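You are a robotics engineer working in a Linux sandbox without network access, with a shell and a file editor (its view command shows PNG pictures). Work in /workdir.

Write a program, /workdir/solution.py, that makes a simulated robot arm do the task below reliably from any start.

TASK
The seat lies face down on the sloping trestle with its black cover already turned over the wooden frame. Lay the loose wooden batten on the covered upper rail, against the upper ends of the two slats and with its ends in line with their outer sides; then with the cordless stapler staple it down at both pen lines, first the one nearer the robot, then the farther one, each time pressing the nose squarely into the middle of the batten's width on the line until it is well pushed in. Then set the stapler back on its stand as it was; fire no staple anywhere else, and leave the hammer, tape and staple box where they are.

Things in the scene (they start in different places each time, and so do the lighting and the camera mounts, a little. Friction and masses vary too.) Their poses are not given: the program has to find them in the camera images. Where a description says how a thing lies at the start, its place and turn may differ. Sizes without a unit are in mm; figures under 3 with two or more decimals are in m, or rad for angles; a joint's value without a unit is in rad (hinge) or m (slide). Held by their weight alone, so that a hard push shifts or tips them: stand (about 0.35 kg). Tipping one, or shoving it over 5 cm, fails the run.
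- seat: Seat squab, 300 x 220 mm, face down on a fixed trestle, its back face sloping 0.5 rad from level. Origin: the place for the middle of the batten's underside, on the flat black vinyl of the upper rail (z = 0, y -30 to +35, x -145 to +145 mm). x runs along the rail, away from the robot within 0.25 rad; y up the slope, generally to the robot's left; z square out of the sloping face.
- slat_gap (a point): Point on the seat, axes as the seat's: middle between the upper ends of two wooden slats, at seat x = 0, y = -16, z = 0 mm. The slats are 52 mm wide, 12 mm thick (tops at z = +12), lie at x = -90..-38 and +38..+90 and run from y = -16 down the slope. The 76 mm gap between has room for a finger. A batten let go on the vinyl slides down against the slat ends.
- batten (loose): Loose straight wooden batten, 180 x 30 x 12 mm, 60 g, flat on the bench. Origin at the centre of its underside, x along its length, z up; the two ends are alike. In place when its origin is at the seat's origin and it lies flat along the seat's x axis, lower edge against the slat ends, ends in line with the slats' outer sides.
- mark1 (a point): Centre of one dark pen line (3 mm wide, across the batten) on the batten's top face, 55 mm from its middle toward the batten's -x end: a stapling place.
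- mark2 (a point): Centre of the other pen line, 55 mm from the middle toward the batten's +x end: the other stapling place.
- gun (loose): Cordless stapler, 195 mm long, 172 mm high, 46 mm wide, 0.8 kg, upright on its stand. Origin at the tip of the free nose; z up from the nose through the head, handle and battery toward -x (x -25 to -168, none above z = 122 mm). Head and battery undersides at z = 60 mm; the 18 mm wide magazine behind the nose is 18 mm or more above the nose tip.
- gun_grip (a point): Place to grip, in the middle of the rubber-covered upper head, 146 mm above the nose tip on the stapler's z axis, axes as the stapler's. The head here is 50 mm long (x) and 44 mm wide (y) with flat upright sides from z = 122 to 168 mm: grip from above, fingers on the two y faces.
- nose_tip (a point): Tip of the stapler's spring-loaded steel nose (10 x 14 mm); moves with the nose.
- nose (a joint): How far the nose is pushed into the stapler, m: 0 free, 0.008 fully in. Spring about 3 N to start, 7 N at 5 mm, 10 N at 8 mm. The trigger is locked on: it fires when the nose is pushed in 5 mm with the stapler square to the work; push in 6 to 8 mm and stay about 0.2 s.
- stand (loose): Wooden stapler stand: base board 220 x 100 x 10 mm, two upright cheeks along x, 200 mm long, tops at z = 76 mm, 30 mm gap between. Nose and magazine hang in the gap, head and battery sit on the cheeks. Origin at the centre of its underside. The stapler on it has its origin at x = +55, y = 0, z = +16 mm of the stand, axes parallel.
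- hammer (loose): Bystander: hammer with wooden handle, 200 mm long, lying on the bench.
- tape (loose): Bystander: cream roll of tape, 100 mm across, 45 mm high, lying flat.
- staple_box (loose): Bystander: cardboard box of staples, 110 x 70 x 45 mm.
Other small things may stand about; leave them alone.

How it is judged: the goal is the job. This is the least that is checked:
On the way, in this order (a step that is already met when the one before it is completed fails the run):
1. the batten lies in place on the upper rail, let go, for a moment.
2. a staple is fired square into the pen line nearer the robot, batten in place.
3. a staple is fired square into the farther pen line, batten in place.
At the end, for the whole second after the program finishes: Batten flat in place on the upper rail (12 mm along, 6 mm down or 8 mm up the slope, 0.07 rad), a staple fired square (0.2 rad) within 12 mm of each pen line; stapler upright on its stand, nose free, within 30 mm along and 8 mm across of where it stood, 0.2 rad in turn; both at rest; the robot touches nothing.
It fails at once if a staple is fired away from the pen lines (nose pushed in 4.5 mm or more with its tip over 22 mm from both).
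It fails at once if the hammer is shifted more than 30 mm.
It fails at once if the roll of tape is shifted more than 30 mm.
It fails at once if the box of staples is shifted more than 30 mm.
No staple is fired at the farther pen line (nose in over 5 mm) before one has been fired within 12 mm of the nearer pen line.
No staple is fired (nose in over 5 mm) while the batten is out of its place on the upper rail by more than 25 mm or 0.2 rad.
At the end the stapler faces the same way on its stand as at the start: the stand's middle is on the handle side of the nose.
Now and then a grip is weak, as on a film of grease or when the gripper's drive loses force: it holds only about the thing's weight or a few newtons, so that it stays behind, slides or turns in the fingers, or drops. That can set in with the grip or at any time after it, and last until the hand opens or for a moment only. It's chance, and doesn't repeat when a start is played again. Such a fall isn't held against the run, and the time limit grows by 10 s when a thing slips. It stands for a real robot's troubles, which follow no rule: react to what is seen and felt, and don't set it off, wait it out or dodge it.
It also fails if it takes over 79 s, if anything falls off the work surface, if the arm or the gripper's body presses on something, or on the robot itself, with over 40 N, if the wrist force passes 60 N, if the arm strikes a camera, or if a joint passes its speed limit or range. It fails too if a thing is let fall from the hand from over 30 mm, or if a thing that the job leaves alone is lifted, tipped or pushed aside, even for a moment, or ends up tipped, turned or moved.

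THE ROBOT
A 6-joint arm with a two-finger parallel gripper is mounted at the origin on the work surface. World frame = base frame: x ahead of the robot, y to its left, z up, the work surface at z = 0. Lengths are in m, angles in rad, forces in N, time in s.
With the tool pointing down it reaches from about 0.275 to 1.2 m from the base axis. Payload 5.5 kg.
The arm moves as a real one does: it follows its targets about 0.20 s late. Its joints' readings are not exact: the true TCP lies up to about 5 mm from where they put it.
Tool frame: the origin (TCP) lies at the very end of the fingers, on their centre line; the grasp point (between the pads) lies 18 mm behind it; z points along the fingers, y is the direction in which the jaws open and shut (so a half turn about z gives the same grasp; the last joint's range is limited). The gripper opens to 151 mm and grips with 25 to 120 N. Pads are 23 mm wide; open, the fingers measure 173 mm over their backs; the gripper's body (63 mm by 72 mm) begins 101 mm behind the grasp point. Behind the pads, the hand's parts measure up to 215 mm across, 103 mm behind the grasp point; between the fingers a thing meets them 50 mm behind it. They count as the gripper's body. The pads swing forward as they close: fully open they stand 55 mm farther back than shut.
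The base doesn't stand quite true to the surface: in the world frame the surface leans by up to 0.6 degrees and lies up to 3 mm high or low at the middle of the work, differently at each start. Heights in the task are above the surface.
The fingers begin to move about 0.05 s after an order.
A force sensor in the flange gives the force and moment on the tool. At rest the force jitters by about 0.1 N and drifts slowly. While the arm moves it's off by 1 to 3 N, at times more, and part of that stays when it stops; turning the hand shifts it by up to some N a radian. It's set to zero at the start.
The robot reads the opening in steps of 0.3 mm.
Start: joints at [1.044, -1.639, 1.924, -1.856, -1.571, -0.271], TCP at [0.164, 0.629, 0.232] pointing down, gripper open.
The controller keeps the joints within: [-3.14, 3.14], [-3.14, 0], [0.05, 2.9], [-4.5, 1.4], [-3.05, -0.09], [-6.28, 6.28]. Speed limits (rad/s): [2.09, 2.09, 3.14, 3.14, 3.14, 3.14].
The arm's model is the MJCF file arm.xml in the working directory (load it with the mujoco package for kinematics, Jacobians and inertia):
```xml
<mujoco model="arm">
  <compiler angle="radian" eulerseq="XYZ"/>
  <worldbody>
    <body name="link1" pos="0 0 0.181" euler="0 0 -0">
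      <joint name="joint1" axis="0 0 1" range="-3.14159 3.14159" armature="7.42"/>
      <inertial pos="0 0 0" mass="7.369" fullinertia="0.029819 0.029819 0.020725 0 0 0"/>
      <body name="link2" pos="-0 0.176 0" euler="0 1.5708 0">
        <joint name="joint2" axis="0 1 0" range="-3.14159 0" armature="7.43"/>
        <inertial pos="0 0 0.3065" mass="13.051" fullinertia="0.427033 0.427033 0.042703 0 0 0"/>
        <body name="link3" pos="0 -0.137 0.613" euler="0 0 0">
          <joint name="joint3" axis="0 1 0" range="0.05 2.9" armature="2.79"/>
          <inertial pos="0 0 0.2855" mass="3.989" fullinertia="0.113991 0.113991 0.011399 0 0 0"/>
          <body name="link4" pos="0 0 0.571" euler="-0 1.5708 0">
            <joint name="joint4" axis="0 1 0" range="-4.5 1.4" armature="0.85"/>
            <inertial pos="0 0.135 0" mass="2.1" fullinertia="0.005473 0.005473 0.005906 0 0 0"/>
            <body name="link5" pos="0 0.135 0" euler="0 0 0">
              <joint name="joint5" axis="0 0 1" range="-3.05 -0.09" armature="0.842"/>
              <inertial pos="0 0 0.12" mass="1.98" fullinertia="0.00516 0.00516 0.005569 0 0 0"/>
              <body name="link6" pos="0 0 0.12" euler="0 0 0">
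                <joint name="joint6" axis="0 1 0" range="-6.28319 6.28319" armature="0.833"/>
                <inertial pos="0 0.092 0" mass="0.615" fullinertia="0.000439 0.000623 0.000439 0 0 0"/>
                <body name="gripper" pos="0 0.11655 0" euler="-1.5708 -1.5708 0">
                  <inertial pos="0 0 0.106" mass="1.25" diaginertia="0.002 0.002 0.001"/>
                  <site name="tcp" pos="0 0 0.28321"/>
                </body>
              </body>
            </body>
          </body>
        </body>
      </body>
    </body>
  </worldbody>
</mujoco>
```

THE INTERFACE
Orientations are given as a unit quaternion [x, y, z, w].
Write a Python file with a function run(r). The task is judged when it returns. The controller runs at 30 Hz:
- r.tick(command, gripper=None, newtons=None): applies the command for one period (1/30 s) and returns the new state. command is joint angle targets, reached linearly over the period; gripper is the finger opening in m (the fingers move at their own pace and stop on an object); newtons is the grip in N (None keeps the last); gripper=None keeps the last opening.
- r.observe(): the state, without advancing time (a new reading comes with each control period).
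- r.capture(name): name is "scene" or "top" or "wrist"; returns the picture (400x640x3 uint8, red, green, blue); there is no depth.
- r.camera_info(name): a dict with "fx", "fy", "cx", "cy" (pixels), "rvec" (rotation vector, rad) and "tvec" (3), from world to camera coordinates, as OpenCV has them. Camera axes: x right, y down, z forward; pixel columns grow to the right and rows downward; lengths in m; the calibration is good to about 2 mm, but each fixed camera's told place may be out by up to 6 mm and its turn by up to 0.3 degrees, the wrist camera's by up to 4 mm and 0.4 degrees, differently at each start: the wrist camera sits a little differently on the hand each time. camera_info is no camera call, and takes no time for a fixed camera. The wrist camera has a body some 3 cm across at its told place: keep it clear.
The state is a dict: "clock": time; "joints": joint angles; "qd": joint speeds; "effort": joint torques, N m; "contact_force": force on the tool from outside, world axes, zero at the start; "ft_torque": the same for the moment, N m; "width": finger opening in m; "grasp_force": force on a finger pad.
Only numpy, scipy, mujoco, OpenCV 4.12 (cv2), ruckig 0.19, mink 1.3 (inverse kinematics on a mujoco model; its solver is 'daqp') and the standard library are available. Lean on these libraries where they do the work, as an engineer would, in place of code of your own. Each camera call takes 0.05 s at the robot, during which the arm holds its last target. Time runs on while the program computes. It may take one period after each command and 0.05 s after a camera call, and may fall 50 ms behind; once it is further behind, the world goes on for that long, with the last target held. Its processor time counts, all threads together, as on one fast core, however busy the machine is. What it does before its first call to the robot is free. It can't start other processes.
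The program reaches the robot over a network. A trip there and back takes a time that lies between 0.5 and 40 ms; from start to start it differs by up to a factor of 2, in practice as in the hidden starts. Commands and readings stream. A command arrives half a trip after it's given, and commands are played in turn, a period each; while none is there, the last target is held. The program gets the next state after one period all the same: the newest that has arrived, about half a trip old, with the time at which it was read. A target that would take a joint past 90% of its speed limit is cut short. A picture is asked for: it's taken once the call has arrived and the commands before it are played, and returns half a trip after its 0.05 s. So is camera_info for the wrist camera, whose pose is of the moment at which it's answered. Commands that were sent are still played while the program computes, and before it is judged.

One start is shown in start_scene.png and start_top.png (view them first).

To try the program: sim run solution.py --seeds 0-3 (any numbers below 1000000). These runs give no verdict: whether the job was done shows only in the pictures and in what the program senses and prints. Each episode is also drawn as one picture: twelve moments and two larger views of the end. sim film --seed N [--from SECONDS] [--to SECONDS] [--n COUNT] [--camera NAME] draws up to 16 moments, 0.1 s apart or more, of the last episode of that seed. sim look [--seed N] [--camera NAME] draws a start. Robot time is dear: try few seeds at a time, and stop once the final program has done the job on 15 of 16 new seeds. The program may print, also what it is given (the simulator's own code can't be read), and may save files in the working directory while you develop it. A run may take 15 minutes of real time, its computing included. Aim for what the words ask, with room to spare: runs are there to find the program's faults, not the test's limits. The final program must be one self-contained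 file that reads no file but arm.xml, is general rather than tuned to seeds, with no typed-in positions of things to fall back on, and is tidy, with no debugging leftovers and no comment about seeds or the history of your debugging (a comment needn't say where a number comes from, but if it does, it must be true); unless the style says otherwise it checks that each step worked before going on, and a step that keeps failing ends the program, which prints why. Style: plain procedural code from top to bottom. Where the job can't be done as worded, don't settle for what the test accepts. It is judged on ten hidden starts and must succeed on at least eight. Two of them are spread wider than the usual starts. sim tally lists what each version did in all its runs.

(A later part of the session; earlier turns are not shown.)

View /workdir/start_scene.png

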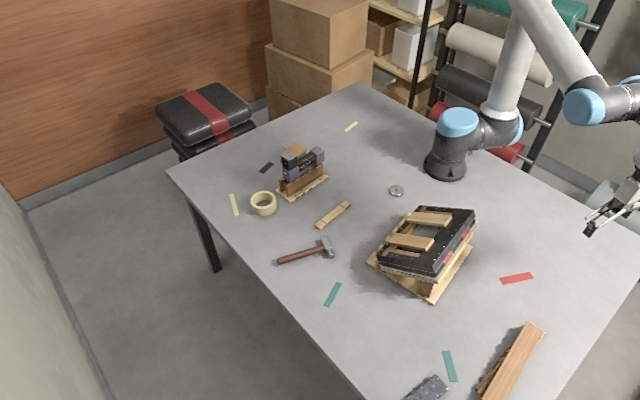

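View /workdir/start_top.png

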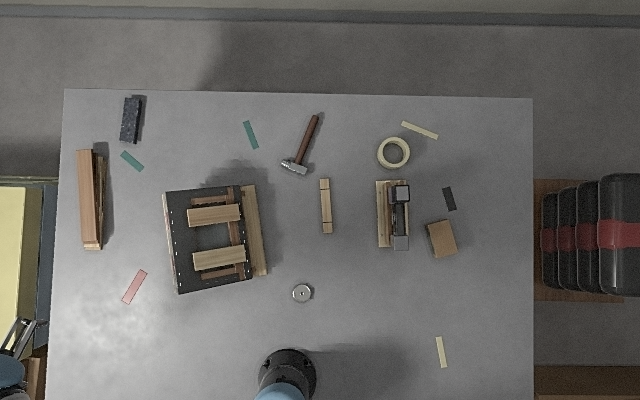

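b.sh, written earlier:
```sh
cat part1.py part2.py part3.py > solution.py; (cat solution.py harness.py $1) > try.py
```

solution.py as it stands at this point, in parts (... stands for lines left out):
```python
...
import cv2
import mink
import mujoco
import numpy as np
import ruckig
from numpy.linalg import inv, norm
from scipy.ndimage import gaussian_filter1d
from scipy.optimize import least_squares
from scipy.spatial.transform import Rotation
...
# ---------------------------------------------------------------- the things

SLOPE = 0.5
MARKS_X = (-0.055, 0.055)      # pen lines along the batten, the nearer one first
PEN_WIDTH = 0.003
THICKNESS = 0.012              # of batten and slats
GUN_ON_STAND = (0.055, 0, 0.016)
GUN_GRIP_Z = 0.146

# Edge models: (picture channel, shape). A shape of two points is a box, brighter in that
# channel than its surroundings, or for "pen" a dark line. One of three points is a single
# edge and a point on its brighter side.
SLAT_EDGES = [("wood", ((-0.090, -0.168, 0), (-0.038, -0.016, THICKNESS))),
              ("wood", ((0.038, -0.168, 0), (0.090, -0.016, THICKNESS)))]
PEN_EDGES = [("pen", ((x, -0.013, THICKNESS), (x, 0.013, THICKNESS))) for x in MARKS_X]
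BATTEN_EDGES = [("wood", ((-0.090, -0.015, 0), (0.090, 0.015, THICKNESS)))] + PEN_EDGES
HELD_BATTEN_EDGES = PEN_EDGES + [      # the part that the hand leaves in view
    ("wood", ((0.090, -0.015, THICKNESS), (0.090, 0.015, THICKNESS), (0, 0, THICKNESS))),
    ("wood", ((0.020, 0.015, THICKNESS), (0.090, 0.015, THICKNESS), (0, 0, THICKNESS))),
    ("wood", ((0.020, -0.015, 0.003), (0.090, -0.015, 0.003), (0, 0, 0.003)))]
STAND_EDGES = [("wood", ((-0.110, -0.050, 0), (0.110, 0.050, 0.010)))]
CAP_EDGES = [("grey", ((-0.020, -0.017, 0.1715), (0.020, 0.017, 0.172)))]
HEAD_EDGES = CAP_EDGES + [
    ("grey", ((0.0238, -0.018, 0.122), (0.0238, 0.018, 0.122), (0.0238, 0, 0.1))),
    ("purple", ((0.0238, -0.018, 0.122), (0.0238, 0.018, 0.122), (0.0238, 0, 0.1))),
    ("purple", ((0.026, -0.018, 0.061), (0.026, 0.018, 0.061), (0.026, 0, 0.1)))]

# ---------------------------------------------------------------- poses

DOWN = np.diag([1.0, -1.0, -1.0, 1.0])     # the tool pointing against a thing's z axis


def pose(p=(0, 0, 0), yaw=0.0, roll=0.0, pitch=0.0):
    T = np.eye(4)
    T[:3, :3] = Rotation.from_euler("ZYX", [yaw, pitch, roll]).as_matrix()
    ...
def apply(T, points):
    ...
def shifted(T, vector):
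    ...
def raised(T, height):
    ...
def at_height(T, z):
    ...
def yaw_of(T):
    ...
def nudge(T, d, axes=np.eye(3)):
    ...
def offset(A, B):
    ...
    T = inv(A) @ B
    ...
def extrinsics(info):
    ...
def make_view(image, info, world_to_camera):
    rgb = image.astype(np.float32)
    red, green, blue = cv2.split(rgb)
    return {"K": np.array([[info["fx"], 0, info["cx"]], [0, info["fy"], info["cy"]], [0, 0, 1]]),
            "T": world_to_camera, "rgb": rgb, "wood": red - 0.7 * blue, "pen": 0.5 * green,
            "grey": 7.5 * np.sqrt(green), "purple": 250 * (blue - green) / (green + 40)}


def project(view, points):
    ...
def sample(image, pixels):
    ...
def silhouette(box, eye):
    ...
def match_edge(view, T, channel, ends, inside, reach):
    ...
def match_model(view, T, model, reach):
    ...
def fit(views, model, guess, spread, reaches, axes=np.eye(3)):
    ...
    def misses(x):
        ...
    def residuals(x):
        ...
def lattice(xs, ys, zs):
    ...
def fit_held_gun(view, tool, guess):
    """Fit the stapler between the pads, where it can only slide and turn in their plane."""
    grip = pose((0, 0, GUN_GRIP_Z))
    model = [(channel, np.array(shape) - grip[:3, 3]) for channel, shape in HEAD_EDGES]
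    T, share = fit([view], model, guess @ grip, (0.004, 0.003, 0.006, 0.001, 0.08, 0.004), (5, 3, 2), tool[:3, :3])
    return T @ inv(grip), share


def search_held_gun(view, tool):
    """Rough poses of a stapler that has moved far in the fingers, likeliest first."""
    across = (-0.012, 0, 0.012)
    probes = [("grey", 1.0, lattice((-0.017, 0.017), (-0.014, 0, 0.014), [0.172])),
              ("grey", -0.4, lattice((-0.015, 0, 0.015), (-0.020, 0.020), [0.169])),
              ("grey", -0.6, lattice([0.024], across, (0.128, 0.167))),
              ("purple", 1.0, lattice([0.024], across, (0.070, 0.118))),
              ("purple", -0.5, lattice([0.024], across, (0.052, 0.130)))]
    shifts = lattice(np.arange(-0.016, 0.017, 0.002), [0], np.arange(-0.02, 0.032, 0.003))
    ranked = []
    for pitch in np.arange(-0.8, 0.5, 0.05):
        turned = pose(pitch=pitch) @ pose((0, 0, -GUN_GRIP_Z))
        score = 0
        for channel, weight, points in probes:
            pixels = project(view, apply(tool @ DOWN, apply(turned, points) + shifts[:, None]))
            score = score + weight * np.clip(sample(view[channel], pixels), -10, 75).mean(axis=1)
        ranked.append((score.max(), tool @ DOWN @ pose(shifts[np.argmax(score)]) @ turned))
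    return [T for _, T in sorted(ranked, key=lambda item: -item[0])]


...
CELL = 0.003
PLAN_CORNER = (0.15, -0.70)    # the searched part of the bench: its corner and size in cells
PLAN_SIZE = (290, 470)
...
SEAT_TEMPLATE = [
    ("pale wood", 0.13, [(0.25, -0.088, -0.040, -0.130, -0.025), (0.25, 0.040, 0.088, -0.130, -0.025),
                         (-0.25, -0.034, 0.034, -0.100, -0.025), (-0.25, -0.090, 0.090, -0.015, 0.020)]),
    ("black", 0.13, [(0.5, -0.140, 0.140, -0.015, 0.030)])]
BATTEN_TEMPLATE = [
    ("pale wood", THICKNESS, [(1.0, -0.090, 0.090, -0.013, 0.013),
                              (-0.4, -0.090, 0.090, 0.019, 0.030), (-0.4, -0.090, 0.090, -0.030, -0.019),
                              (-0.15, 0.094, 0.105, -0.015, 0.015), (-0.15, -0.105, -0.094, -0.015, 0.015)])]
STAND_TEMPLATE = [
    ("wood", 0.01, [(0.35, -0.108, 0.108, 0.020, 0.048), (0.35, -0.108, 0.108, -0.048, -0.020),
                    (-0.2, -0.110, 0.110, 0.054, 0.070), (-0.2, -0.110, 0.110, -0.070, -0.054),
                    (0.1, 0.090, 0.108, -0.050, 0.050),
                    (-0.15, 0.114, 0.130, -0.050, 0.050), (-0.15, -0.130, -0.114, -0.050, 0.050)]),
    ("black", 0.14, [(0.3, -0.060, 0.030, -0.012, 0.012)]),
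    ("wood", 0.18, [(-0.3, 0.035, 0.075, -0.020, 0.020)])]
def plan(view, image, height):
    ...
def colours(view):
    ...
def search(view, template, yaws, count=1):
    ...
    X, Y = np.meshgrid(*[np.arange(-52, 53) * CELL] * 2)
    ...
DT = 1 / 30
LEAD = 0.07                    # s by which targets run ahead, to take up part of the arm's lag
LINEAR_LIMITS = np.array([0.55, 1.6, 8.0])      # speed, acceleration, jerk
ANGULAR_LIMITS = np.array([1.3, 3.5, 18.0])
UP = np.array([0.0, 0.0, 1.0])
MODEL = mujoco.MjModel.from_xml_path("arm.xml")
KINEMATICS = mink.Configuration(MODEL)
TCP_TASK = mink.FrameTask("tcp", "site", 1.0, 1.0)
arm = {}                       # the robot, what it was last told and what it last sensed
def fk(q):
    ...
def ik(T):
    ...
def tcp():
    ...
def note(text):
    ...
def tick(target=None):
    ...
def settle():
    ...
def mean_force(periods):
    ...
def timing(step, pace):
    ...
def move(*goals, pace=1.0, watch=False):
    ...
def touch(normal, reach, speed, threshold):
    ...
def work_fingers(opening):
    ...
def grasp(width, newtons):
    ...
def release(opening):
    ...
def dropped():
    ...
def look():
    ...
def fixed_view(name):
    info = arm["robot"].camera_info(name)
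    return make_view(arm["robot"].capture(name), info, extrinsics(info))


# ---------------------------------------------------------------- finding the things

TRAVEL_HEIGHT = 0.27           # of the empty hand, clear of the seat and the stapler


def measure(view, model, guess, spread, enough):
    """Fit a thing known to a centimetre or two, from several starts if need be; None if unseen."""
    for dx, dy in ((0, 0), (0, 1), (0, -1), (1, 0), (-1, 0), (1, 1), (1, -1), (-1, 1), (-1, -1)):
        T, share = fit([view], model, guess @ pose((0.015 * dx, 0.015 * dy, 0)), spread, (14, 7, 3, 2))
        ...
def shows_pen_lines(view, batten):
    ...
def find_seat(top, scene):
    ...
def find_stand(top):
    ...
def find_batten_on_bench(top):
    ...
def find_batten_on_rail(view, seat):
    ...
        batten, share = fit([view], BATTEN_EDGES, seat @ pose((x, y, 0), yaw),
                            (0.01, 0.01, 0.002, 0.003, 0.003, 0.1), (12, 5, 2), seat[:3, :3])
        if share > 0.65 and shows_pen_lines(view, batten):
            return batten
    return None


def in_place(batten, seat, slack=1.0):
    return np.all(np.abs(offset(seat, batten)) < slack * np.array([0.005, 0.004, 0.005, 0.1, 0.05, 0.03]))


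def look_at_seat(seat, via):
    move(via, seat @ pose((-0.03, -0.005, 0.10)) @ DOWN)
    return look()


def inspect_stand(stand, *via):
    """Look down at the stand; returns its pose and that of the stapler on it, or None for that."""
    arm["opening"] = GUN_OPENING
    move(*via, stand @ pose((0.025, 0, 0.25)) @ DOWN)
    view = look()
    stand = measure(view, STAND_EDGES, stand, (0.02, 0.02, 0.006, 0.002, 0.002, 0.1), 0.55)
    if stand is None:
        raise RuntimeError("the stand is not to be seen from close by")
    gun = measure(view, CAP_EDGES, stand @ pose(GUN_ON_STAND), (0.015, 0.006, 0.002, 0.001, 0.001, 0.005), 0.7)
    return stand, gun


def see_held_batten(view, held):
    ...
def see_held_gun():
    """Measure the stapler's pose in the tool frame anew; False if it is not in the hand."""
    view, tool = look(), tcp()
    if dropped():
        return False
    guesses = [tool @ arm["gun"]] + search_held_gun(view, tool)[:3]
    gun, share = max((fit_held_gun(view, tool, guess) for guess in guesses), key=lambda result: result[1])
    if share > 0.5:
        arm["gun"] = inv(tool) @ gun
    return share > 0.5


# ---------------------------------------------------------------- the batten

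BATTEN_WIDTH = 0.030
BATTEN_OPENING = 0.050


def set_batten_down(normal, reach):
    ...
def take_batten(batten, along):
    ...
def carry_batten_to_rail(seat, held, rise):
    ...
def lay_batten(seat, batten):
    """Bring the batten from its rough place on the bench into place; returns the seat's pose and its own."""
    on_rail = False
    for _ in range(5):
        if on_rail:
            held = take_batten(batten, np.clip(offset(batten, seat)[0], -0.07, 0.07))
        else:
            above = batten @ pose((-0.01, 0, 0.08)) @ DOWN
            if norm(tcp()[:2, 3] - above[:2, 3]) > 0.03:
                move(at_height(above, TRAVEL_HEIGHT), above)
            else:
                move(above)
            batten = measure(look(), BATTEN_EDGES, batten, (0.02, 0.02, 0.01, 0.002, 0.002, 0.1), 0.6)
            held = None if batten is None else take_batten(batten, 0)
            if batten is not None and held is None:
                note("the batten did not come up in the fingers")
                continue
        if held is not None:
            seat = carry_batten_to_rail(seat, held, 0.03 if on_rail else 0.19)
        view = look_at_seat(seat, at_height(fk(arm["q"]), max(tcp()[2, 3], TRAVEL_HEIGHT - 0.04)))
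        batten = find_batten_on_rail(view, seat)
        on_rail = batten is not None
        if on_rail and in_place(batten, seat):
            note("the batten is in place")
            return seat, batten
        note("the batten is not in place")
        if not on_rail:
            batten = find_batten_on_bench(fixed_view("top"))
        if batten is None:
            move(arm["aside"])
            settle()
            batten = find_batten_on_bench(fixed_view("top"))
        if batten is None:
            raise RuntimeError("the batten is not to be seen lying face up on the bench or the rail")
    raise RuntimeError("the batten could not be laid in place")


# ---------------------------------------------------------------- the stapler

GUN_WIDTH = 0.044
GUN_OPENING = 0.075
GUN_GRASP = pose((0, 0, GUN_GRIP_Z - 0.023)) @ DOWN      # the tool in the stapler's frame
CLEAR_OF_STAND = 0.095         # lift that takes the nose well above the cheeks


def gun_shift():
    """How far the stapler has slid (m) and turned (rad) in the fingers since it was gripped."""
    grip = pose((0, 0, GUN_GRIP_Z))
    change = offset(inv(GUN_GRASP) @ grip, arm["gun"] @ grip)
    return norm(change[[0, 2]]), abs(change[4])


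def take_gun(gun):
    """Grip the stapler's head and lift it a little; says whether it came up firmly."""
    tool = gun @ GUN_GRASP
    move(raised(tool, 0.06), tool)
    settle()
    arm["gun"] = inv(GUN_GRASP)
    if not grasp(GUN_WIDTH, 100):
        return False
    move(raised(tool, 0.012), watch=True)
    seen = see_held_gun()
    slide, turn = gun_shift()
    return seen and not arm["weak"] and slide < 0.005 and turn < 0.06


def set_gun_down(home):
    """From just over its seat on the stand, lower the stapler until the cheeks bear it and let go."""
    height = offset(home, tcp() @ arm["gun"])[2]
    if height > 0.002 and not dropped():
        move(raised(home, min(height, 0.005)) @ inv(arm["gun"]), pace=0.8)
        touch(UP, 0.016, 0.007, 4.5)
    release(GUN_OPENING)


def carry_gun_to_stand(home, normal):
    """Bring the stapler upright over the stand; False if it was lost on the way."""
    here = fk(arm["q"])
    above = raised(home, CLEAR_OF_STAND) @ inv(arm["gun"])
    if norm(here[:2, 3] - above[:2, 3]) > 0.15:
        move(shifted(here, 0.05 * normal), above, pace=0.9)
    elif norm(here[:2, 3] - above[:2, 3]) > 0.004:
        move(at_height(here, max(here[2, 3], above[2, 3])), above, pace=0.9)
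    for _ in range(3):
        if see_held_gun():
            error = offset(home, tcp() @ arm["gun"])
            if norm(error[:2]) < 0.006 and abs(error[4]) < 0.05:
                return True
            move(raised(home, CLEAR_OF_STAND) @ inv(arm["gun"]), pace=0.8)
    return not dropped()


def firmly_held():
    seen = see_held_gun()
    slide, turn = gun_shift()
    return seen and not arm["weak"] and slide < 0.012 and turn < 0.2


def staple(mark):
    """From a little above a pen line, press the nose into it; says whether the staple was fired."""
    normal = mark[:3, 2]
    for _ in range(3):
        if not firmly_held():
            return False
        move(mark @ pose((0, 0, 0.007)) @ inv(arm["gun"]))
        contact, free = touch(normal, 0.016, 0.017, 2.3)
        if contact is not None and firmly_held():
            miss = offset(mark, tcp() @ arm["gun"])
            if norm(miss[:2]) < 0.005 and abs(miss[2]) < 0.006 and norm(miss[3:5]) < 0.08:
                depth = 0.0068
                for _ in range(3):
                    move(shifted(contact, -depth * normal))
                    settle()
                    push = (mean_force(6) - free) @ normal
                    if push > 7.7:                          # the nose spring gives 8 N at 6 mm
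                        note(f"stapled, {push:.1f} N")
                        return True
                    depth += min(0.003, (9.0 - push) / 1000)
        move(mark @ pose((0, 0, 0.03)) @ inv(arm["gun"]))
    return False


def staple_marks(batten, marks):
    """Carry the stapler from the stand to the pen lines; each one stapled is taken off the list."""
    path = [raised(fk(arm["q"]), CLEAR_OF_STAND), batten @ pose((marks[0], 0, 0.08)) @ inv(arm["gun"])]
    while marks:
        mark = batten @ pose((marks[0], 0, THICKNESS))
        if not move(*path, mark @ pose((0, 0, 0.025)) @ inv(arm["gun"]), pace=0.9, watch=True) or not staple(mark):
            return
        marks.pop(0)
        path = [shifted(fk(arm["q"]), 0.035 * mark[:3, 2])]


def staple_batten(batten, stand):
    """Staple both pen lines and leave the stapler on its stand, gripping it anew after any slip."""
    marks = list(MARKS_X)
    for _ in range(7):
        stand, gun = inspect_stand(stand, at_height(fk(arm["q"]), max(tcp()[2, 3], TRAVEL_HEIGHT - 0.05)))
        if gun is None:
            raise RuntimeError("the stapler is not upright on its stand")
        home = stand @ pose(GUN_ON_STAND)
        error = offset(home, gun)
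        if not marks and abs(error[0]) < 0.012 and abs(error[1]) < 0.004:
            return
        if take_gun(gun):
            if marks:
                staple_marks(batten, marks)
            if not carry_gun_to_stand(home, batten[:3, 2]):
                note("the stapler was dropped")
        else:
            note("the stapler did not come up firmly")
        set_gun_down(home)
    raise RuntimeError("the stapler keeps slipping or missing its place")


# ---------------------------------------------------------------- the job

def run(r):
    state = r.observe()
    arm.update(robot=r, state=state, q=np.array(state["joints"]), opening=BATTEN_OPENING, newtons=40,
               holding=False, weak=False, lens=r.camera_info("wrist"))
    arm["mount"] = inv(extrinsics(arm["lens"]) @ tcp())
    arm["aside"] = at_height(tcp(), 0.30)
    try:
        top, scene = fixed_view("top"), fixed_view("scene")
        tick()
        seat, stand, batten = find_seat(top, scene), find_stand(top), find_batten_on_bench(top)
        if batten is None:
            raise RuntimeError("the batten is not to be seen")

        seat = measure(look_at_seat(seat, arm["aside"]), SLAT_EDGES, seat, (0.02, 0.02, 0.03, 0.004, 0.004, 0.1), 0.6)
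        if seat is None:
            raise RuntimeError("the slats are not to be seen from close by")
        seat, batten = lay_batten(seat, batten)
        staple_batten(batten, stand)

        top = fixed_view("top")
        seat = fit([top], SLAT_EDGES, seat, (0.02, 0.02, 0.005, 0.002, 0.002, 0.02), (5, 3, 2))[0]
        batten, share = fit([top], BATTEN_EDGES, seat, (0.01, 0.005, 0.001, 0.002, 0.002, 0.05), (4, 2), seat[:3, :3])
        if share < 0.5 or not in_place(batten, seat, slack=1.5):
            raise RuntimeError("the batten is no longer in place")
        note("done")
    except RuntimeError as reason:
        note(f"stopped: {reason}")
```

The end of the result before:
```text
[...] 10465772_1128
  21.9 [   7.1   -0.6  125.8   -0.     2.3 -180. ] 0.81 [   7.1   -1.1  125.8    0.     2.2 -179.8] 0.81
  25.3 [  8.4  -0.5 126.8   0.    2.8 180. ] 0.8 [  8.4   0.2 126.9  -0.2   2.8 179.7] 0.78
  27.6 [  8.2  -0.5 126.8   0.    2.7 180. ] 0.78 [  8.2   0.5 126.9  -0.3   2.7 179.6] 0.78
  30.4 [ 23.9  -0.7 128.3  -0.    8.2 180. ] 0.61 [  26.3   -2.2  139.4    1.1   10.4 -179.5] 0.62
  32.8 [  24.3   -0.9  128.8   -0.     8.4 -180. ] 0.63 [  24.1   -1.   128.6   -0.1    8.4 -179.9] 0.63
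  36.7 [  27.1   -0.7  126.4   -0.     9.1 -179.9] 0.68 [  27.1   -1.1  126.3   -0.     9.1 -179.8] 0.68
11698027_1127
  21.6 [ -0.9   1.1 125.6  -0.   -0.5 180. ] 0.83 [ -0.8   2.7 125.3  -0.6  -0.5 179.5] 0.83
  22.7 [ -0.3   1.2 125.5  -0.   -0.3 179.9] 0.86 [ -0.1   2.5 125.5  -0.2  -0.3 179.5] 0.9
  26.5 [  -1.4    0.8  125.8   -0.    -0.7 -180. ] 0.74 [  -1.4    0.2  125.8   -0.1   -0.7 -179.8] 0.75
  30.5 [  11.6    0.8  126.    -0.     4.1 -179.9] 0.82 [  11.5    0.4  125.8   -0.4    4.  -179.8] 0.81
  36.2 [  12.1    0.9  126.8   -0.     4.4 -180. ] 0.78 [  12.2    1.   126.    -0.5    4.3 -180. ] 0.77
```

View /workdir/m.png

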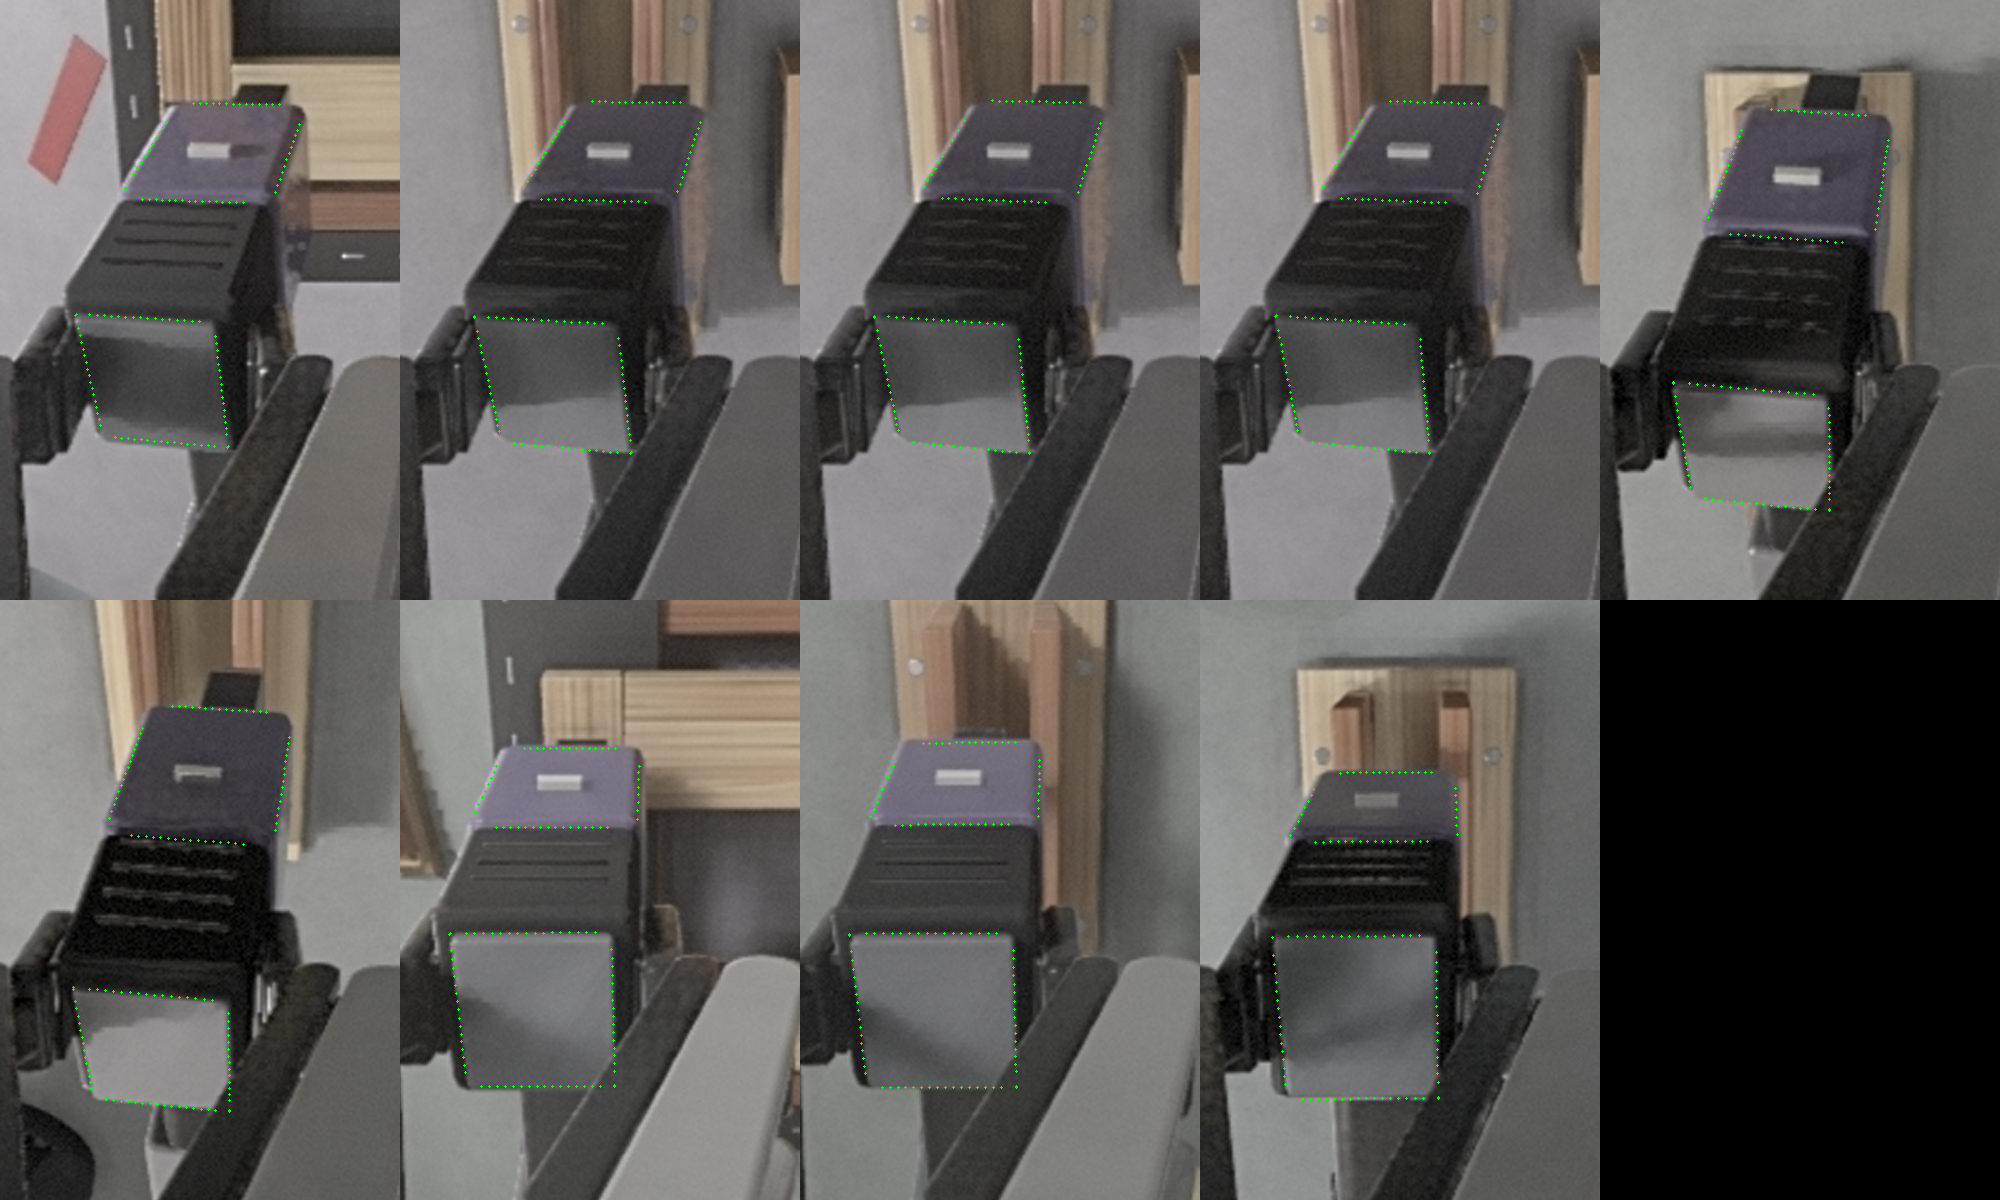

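```bash
cd /workdir; python - <<'E'
def rep(a,b):
    global s
    assert a in s,a
    s=s.replace(a,b)
s=open('part1.py').read()
rep("GUN_GRIP_Z = 0.146\n","GUN_GRIP = (0, 0, 0.146)\n")
rep('''    grip = pose((0, 0, GUN_GRIP_Z))
    model = [(channel, np.array(shape) - grip[:3, 3])''','''    grip = pose(GUN_GRIP)
    model = [(channel, np.array(shape) - GUN_GRIP)''')
rep("pose((0, 0, -GUN_GRIP_Z))","inv(pose(GUN_GRIP))")
rep("\n# ---------------------------------------------------------------- poses",'''GUN_SIDE_EDGES = [("purple", ((-0.025, -0.021, 0.060), (0.025, 0.021, 0.122))),
                  ("dark", ((-0.025, -0.021, 0.122), (0.025, 0.021, 0.168)))]

# ---------------------------------------------------------------- poses''')
rep('''"grey": 7.5 * np.sqrt(green), "purple"''','''"grey": 7.5 * np.sqrt(green), "dark": -7.5 * np.sqrt(green),
            "purple"''')
open('part1.py','w').write(s)

s=open('part2.py').read()
rep("\n\n\ndef plan",'''
# The stapler on its side, about the middle of its purple body: y is its z, or -z on the other side.
FALLEN_GUN_TEMPLATES = {side: [
    ("purple", 0.044, [(0.5, -0.022, 0.022, -0.028, 0.028)]),
    ("black", 0.044, [(0.25, -0.022, 0.022, *sorted((side * 0.034, side * 0.074))),
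                      (0.25, -0.118, -0.028, *sorted((side * 0.004, side * 0.028))),
                      (-0.1, -0.022, 0.022, -0.028, 0.028)])] for side in (1, -1)}


def plan''')
rep('''            "black":''','''            "purple": np.clip(((blue - green) / (blue + green + 0.1) - 0.03) / 0.05, 0, 1),
            "black":''')
open('part2.py','w').write(s)

s=open('part3.py').read()
rep("TRAVEL_HEIGHT = 0.27 ","TRAVEL_HEIGHT = 0.25 ")
rep("def in_place(",'''def find_fallen_gun(top):
    yaws = np.arange(-np.pi, np.pi, 0.12)
    (score, place), side = max(((search(top, template, yaws)[0], side) for side, template in FALLEN_GUN_TEMPLATES.items()),
                               key=lambda result: result[0][0])
    return raised(place, GUN_WIDTH / 2) @ pose(roll=-side * np.pi / 2) @ pose((0, 0, -0.091)) if score > 0.6 else None


def search_bench(finder, seat):
    """Look for a lost thing from above, if need be with the arm out of the way beyond the seat."""
    found = finder(fixed_view("top"))
    if found is None:
        move(pose(seat[:3, 3] + (0, 0.1, 0.13)) @ DOWN)
        settle()
        found = finder(fixed_view("top"))
    return found


def in_place(''')
rep('''def look_at_seat(seat, via):
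    move(via, seat''','''def confirm_batten(seat):
    """Make sure from above that the batten still lies against the slats."""
    top = fixed_view("top")
    seat = fit([top], SLAT_EDGES, seat, (0.02, 0.02, 0.005, 0.002, 0.002, 0.02), (5, 3, 2))[0]
    batten, share = fit([top], BATTEN_EDGES, seat, (0.01, 0.005, 0.001, 0.002, 0.002, 0.05), (4, 2), seat[:3, :3])
    if share < 0.5 or not in_place(batten, seat, slack=1.5):
        raise RuntimeError("the batten is no longer in place")


def travel_pose():
    """The present pose, raised to the travelling height if it is lower."""
    here = fk(arm["q"])
    return at_height(here, max(here[2, 3], TRAVEL_HEIGHT))


def look_at_seat(seat, via):
    move(via, seat''')
rep("def inspect_stand(stand, *via):","def inspect_stand(stand):")
rep("move(*via, stand @ pose((0.025, 0, 0.25)) @ DOWN)","move(travel_pose(), stand @ pose((0.025, 0, TRAVEL_HEIGHT)) @ DOWN)")
rep('look_at_seat(seat, at_height(fk(arm["q"]), max(tcp()[2, 3], TRAVEL_HEIGHT - 0.04)))','look_at_seat(seat, travel_pose())')
rep('''            batten = find_batten_on_bench(fixed_view("top"))
        if batten is None:
            move(arm["aside"])
            settle()
            batten = find_batten_on_bench(fixed_view("top"))
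''','''            batten = search_bench(find_batten_on_bench, seat)
''')
a=s.index("    guesses = [tool @ arm"); b=s.index("# ---------------------------------------------------------------- the batten")
s=s[:a]+'''    # A far slip, and still more a skewed hold, has to fit clearly better to be believed.
    last, rough = tool @ arm["gun"], search_held_gun(view, tool)
    trials = [(last, 0.002, 0.0)] + [(T, 0.002, 0.05) for T in rough[:3]] + [(T, 0.06, 0.17) for T in (last, *rough[:2])]
    results = [(*fit_held_gun(view, tool, guess, askew), handicap) for guess, askew, handicap in trials]
    gun, share, _ = max(results, key=lambda result: result[1] - result[2])
    if share > 0.5:
        arm["gun"] = inv(tool) @ gun
    return share > 0.5


'''+s[b:]
rep("GUN_GRASP = pose((0, 0, GUN_GRIP_Z - 0.023)) @ DOWN ","GUN_GRASP = pose(GUN_GRIP) @ DOWN @ pose((0, 0, 0.023)) ")
a=s.index("def gun_shift"); b=s.index("def staple(mark)")
s=s[:a]+'''def gun_shift():
    """How far the stapler has slid (m), turned and skewed (rad) in the fingers since it was gripped."""
    change = offset(inv(GUN_GRASP) @ pose(GUN_GRIP), arm["gun"] @ pose(GUN_GRIP))
    return np.array([norm(change[[0, 2]]), abs(change[4]), norm(change[[3, 5]])])


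def firmly_held(most=(0.012, 0.2, 0.03)):
    return see_held_gun() and not arm["weak"] and np.all(gun_shift() < most)


def take_gun(gun):
    """Grip the stapler's head and lift it a little; says whether it came up firmly."""
    tool = gun @ GUN_GRASP
    move(raised(tool, 0.06), tool)
    settle()
    arm["gun"] = inv(GUN_GRASP)
    if not grasp(GUN_WIDTH, 100):
        return False
    move(raised(tool, 0.012), watch=True)
    return firmly_held(most=(0.005, 0.037, 0.03))


def set_gun_down(home, margin=0.005):
    """With the nose over or in the stand's gap, lower the stapler until the cheeks bear it and let go."""
    height = offset(home, tcp() @ arm["gun"])[2]
    if height > 0.002 and not dropped():
        move(raised(home, min(height, margin)) @ inv(arm["gun"]), pace=0.8)
        touch(UP, 0.006 + 2 * margin, 0.007, 4.5)
    release(GUN_OPENING)


def feel_gun_down(home):
    """Set down a stapler whose lean in the fingers is in doubt, feeling for the gap with its nose."""
    for lean in (0, 0.06, -0.06, 0.12, -0.12):
        leaning = home @ pose(GUN_GRIP, roll=lean) @ inv(pose(GUN_GRIP))
        start = raised(leaning, 0.068) @ inv(arm["gun"])
        move(start)
        if touch(UP, 0.036, 0.009, 2.3)[0] is None or dropped():
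            set_gun_down(leaning, margin=0.011)
            return
        move(start)
    raise RuntimeError("the stapler's nose does not find the gap in the stand")


def return_gun(home, normal):
    """Carry the stapler back, away from the seat along its normal, and set it upright on the stand."""
    here = fk(arm["q"])
    above = raised(home, CLEAR_OF_STAND) @ inv(arm["gun"])
    if norm(here[:2, 3] - above[:2, 3]) > 0.15:
        move(shifted(here, 0.05 * normal), above, pace=0.9)
    else:
        move(at_height(here, max(here[2, 3], above[2, 3])), above, pace=0.9)
    seen = see_held_gun()
    if seen and norm(offset(home, tcp() @ arm["gun"])[:2]) > 0.005:
        move(raised(home, CLEAR_OF_STAND) @ inv(arm["gun"]), pace=0.8)
        seen = see_held_gun()
    if dropped():
        note("the stapler was dropped")
        release(GUN_OPENING)
    elif seen and gun_shift()[2] < 0.03:
        move(raised(home, 0.07) @ inv(arm["gun"]), raised(home, 0.005) @ inv(arm["gun"]), pace=0.8)
        touch(UP, 0.016, 0.007, 4.5)
        release(GUN_OPENING)
    else:
        feel_gun_down(home)


def stand_fallen_gun_up(gun, home):
    """Take the stapler lying on its side by the front and back of its head and set it on the stand."""
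    side = -np.sign(gun[2, 1])
    # The hand leans toward the stapler's top if it will come to the stand from the seat's side.
    lean = 0.15 if side > 0 else 0.6
    square = pose(GUN_GRIP, roll=-side * np.pi / 2) @ pose(yaw=side * np.pi / 2)
    above = raised(gun @ square @ pose((0.01, 0, 0)), 0.12)
    move(at_height(above, TRAVEL_HEIGHT), above)
    gun = measure(look(), GUN_SIDE_EDGES, gun, (0.02, 0.02, 0.005, 0.005, 0.005, 0.1), 0.5)
    if gun is None:
        raise RuntimeError("the fallen stapler is not to be seen lying flat")
    arm["gun"] = inv(square @ pose(pitch=lean) @ pose((0, 0, 0.012)))
    tool = gun @ inv(arm["gun"])
    move(tool @ pose((0, 0, -0.06)), tool)
    settle()
    if grasp(0.050, 110):
        lifted = at_height(tool, 0.30)
        upright = at_height(home @ inv(arm["gun"]), 0.30)
        turn = yaw_of(home) - side * np.pi / 2 - yaw_of(tool)
        turned = [shifted(nudge(lifted, np.r_[0, 0, 0, 0, 0, part * turn]), part * (upright - lifted)[:3, 3])
                  for part in (0.4, 0.8)]
        move(lifted, *turned, upright, pace=0.85)
        if not dropped():
            feel_gun_down(home)
    release(GUN_OPENING)


'''+s[b:]
a=s.index("def staple_batten"); b=s.index("# ---------------------------------------------------------------- the job")
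s=s[:a]+'''def staple_batten(seat, batten, stand):
    """Staple both pen lines and leave the stapler on its stand, gripping it anew after any slip."""
    marks = list(MARKS_X)
    has_fallen = False
    for _ in range(7):
        stand, gun = inspect_stand(stand)
        home = stand @ pose(GUN_ON_STAND)
        if gun is None:
            gun = search_bench(find_fallen_gun, seat)
            if gun is None:
                raise RuntimeError("the stapler is neither upright on its stand nor on its side on the bench")
            note("the stapler lies on the bench")
            stand_fallen_gun_up(gun, home)
            has_fallen = True
            continue
        error = offset(home, gun)
        if not marks and abs(error[0]) < 0.012 and abs(error[1]) < 0.004:
            return
        if has_fallen:
            confirm_batten(seat)
        if take_gun(gun):
            if marks:
                staple_marks(batten, marks)
            return_gun(home, seat[:3, 2])
        else:
            note("the stapler did not come up firmly")
            set_gun_down(home)
    raise RuntimeError("the stapler keeps slipping or missing its place")


'''+s[b:]
rep('''    arm["aside"] = at_height(tcp(), 0.30)\n''','')
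rep('look_at_seat(seat, arm["aside"])','look_at_seat(seat, at_height(tcp(), 0.30))')
a=s.index("        staple_batten(batten, stand)"); b=s.index('        note("done")')
s=s[:a]+"        staple_batten(seat, batten, stand)\n        confirm_batten(seat)\n"+s[b:]
open('part3.py','w').write(s)
E
sh b.sh; cat > t9.py <<'E'
exec(open('solution.py').read())
np.set_printoptions(suppress=True,precision=2)
import types
# geometry + joint range check of the fallen-stapler path, kinematics only
for side in (1,-1):
  for yaw in (0,.5,-.8,2.5,-2.5):
    for st in ((.55,-.4,-.2),(.36,-.26,.2)):
        Q=[]
        def tk(q,g,n): Q.append(arm['q']); return dict(joints=np.array(arm['q']),clock=0,width=.048,grasp_force=110,contact_force=np.zeros(3))
        arm.update(robot=types.SimpleNamespace(tick=tk),q=np.array([1.044,-1.639,1.924,-1.856,-1.571,-0.271]),opening=0,newtons=1,holding=False,weak=False)
        stand=pose((st[0],st[1],0),st[2]); move(pose((.5,.2,.3))@DOWN,stand@pose((0,0,.25))@DOWN); Q.clear()
        gun=pose((.6,.0,.022),yaw)@pose(roll=-side*np.pi/2)@pose((0,0,-.091))
        look=lambda:None; measure=lambda v,m,g,*a:g
        stand_fallen_gun_up(gun,stand@pose(GUN_ON_STAND)); T=fk(arm['q']); move(travel_pose(), stand@pose((0.025,0,.25))@DOWN)
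        Q=np.array(Q); print(side,yaw,len(Q)/30,'min',Q.min(0),'max',Q.max(0),'v',(abs(np.diff(Q,axis=0))*30/[2.09,2.09,3.14,3.14,3.14,3.14]).max().round(2),T[:3,0],T[:3,2],Q[-1][5].round(2))
E
python t9.py
```

```text
1 0 20.1 min [-1.16 -1.75  1.22 -2.34 -1.72 -0.69] max [-0.09 -0.81  2.24 -0.52 -0.97  1.48] v 0.64 [-0.03 -0.15 -0.99] [ 0.2   0.97 -0.15] -0.66
1 0 20.3 min [-1.13 -2.04  1.63 -2.34 -1.72 -1.23] max [-0.09 -1.01  2.24 -0.63 -1.32  1.48] v 0.63 [ 0.03 -0.15 -0.99] [-0.2   0.97 -0.15] -1.17
1 0.5 19.8 min [-1.16 -1.83  1.22 -2.44 -1.69 -0.69] max [-0.13 -0.81  2.35 -0.52 -0.97  0.95] v 0.64 [-0.03 -0.15 -0.99] [ 0.2   0.97 -0.15] -0.66
1 0.5 19.9 min [-1.13 -2.04  1.63 -2.44 -1.69 -1.23] max [-0.13 -1.01  2.35 -0.63 -1.33  0.94] v 0.7 [ 0.03 -0.15 -0.99] [-0.2   0.97 -0.15] -1.17
1 -0.8 20.666666666666668 min [-1.16 -1.71  1.22 -2.18 -1.72 -0.69] max [-0.13 -0.81  2.1  -0.52 -0.97  2.24] v 0.55 [-0.03 -0.15 -0.99] [ 0.2   0.97 -0.15] -0.66
1 -0.8 21.0 min [-1.13 -2.04  1.63 -2.18 -1.72 -1.23] max [-0.13 -1.01  2.18 -0.63 -1.32  2.24] v 0.57 [ 0.03 -0.15 -0.99] [-0.2   0.97 -0.15] -1.17
1 2.5 20.566666666666666 min [-1.16 -1.86  1.22 -2.35 -1.62 -1.44] max [-0.37 -0.81  2.37 -0.52 -0.97  0.48] v 0.35 [-0.03 -0.15 -0.99] [ 0.2   0.97 -0.15] -0.66
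1 2.5 20.066666666666666 min [-1.13 -2.06  1.63 -2.35 -1.63 -1.44] max [-0.37 -1.01  2.37 -0.63 -1.33  0.12] v 0.58 [ 0.03 -0.15 -0.99] [-0.2   0.97 -0.15] -1.17
1 -2.5 22.2 min [-1.16 -1.73  1.22 -2.14 -1.57 -2.62] max [-0.34 -0.81  2.11 -0.52 -0.97  0.25] v 0.45 [-0.03 -0.15 -0.99] [ 0.2   0.97 -0.15] -0.66
1 -2.5 21.7 min [-1.13 -2.04  1.63 -2.14 -1.63 -2.62] max [-0.34 -1.01  2.18 -0.63 -1.33  0.04] v 0.39 [ 0.03 -0.15 -0.99] [-0.2   0.97 -0.15] -1.17
-1 0 20.6 min [-1.   -1.73  1.57 -2.74 -2.51 -2.51] max [-0.37 -1.29  2.16 -1.28 -1.12 -0.66] v 0.42 [ 0.11  0.55 -0.83] [-0.16 -0.81 -0.56] -0.66
-1 0 20.233333333333334 min [-1.03 -2.14  1.8  -3.26 -2.36 -2.79] max [-0.33 -1.39  2.74 -1.19 -1.12 -1.17] v 0.45 [-0.11  0.55 -0.83] [ 0.16 -0.81 -0.56] -1.17
-1 0.5 20.966666666666665 min [-0.97 -1.7   1.52 -2.74 -2.51 -2.71] max [-0.35 -1.24  2.16 -1.21 -1.23 -0.66] v 0.42 [ 0.11  0.55 -0.83] [-0.16 -0.81 -0.56] -0.66
-1 0.5 20.6 min [-1.03 -2.14  1.62 -3.26 -2.36 -2.84] max [-0.33 -1.24  2.74 -1.18 -1.28 -1.17] v 0.45 [-0.11  0.55 -0.83] [ 0.16 -0.81 -0.56] -1.17
-1 -0.8 19.966666666666665 min [-1.04 -2.02  1.65 -2.74 -2.51 -2.37] max [-0.37 -1.29  2.57 -1.36 -0.97 -0.66] v 0.53 [ 0.11  0.55 -0.83] [-0.16 -0.81 -0.56] -0.66
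-1 -0.8 19.833333333333332 min [-1.06 -2.14  1.86 -3.26 -2.36 -2.69] max [-0.33 -1.68  2.74 -1.22 -0.97 -1.13] v 0.59 [-0.11  0.55 -0.83] [ 0.16 -0.81 -0.56] -1.17
-1 2.5 21.966666666666665 min [-1.07 -2.01  1.62 -2.74 -2.51 -1.92] max [ 0.09 -1.2   2.32 -1.38 -0.99  2.4 ] v 0.7 [ 0.11  0.55 -0.83] [-0.16 -0.81 -0.56] -0.66
-1 2.5 22.466666666666665 min [-1.22 -2.34  1.62 -3.26 -2.36 -2.37] max [ 0.09 -1.2   2.74 -1.38 -0.97  2.4 ] v 0.84 [-0.11  0.55 -0.83] [ 0.16 -0.81 -0.56] -1.17
-1 -2.5 20.533333333333335 min [-1.09 -2.16  1.77 -2.94 -2.51 -2.02] max [ 0.16 -1.29  2.52 -1.58 -0.97  1.01] v 0.65 [ 0.11  0.55 -0.83] [-0.16 -0.81 -0.56] -0.66
-1 -2.5 20.833333333333332 min [-1.19 -2.36  2.   -3.26 -2.36 -2.43] max [ 0.16 -1.49  2.74 -1.33 -0.97  1.01] v 0.73 [-0.11  0.55 -0.83] [ 0.16 -0.81 -0.56] -1.17
```

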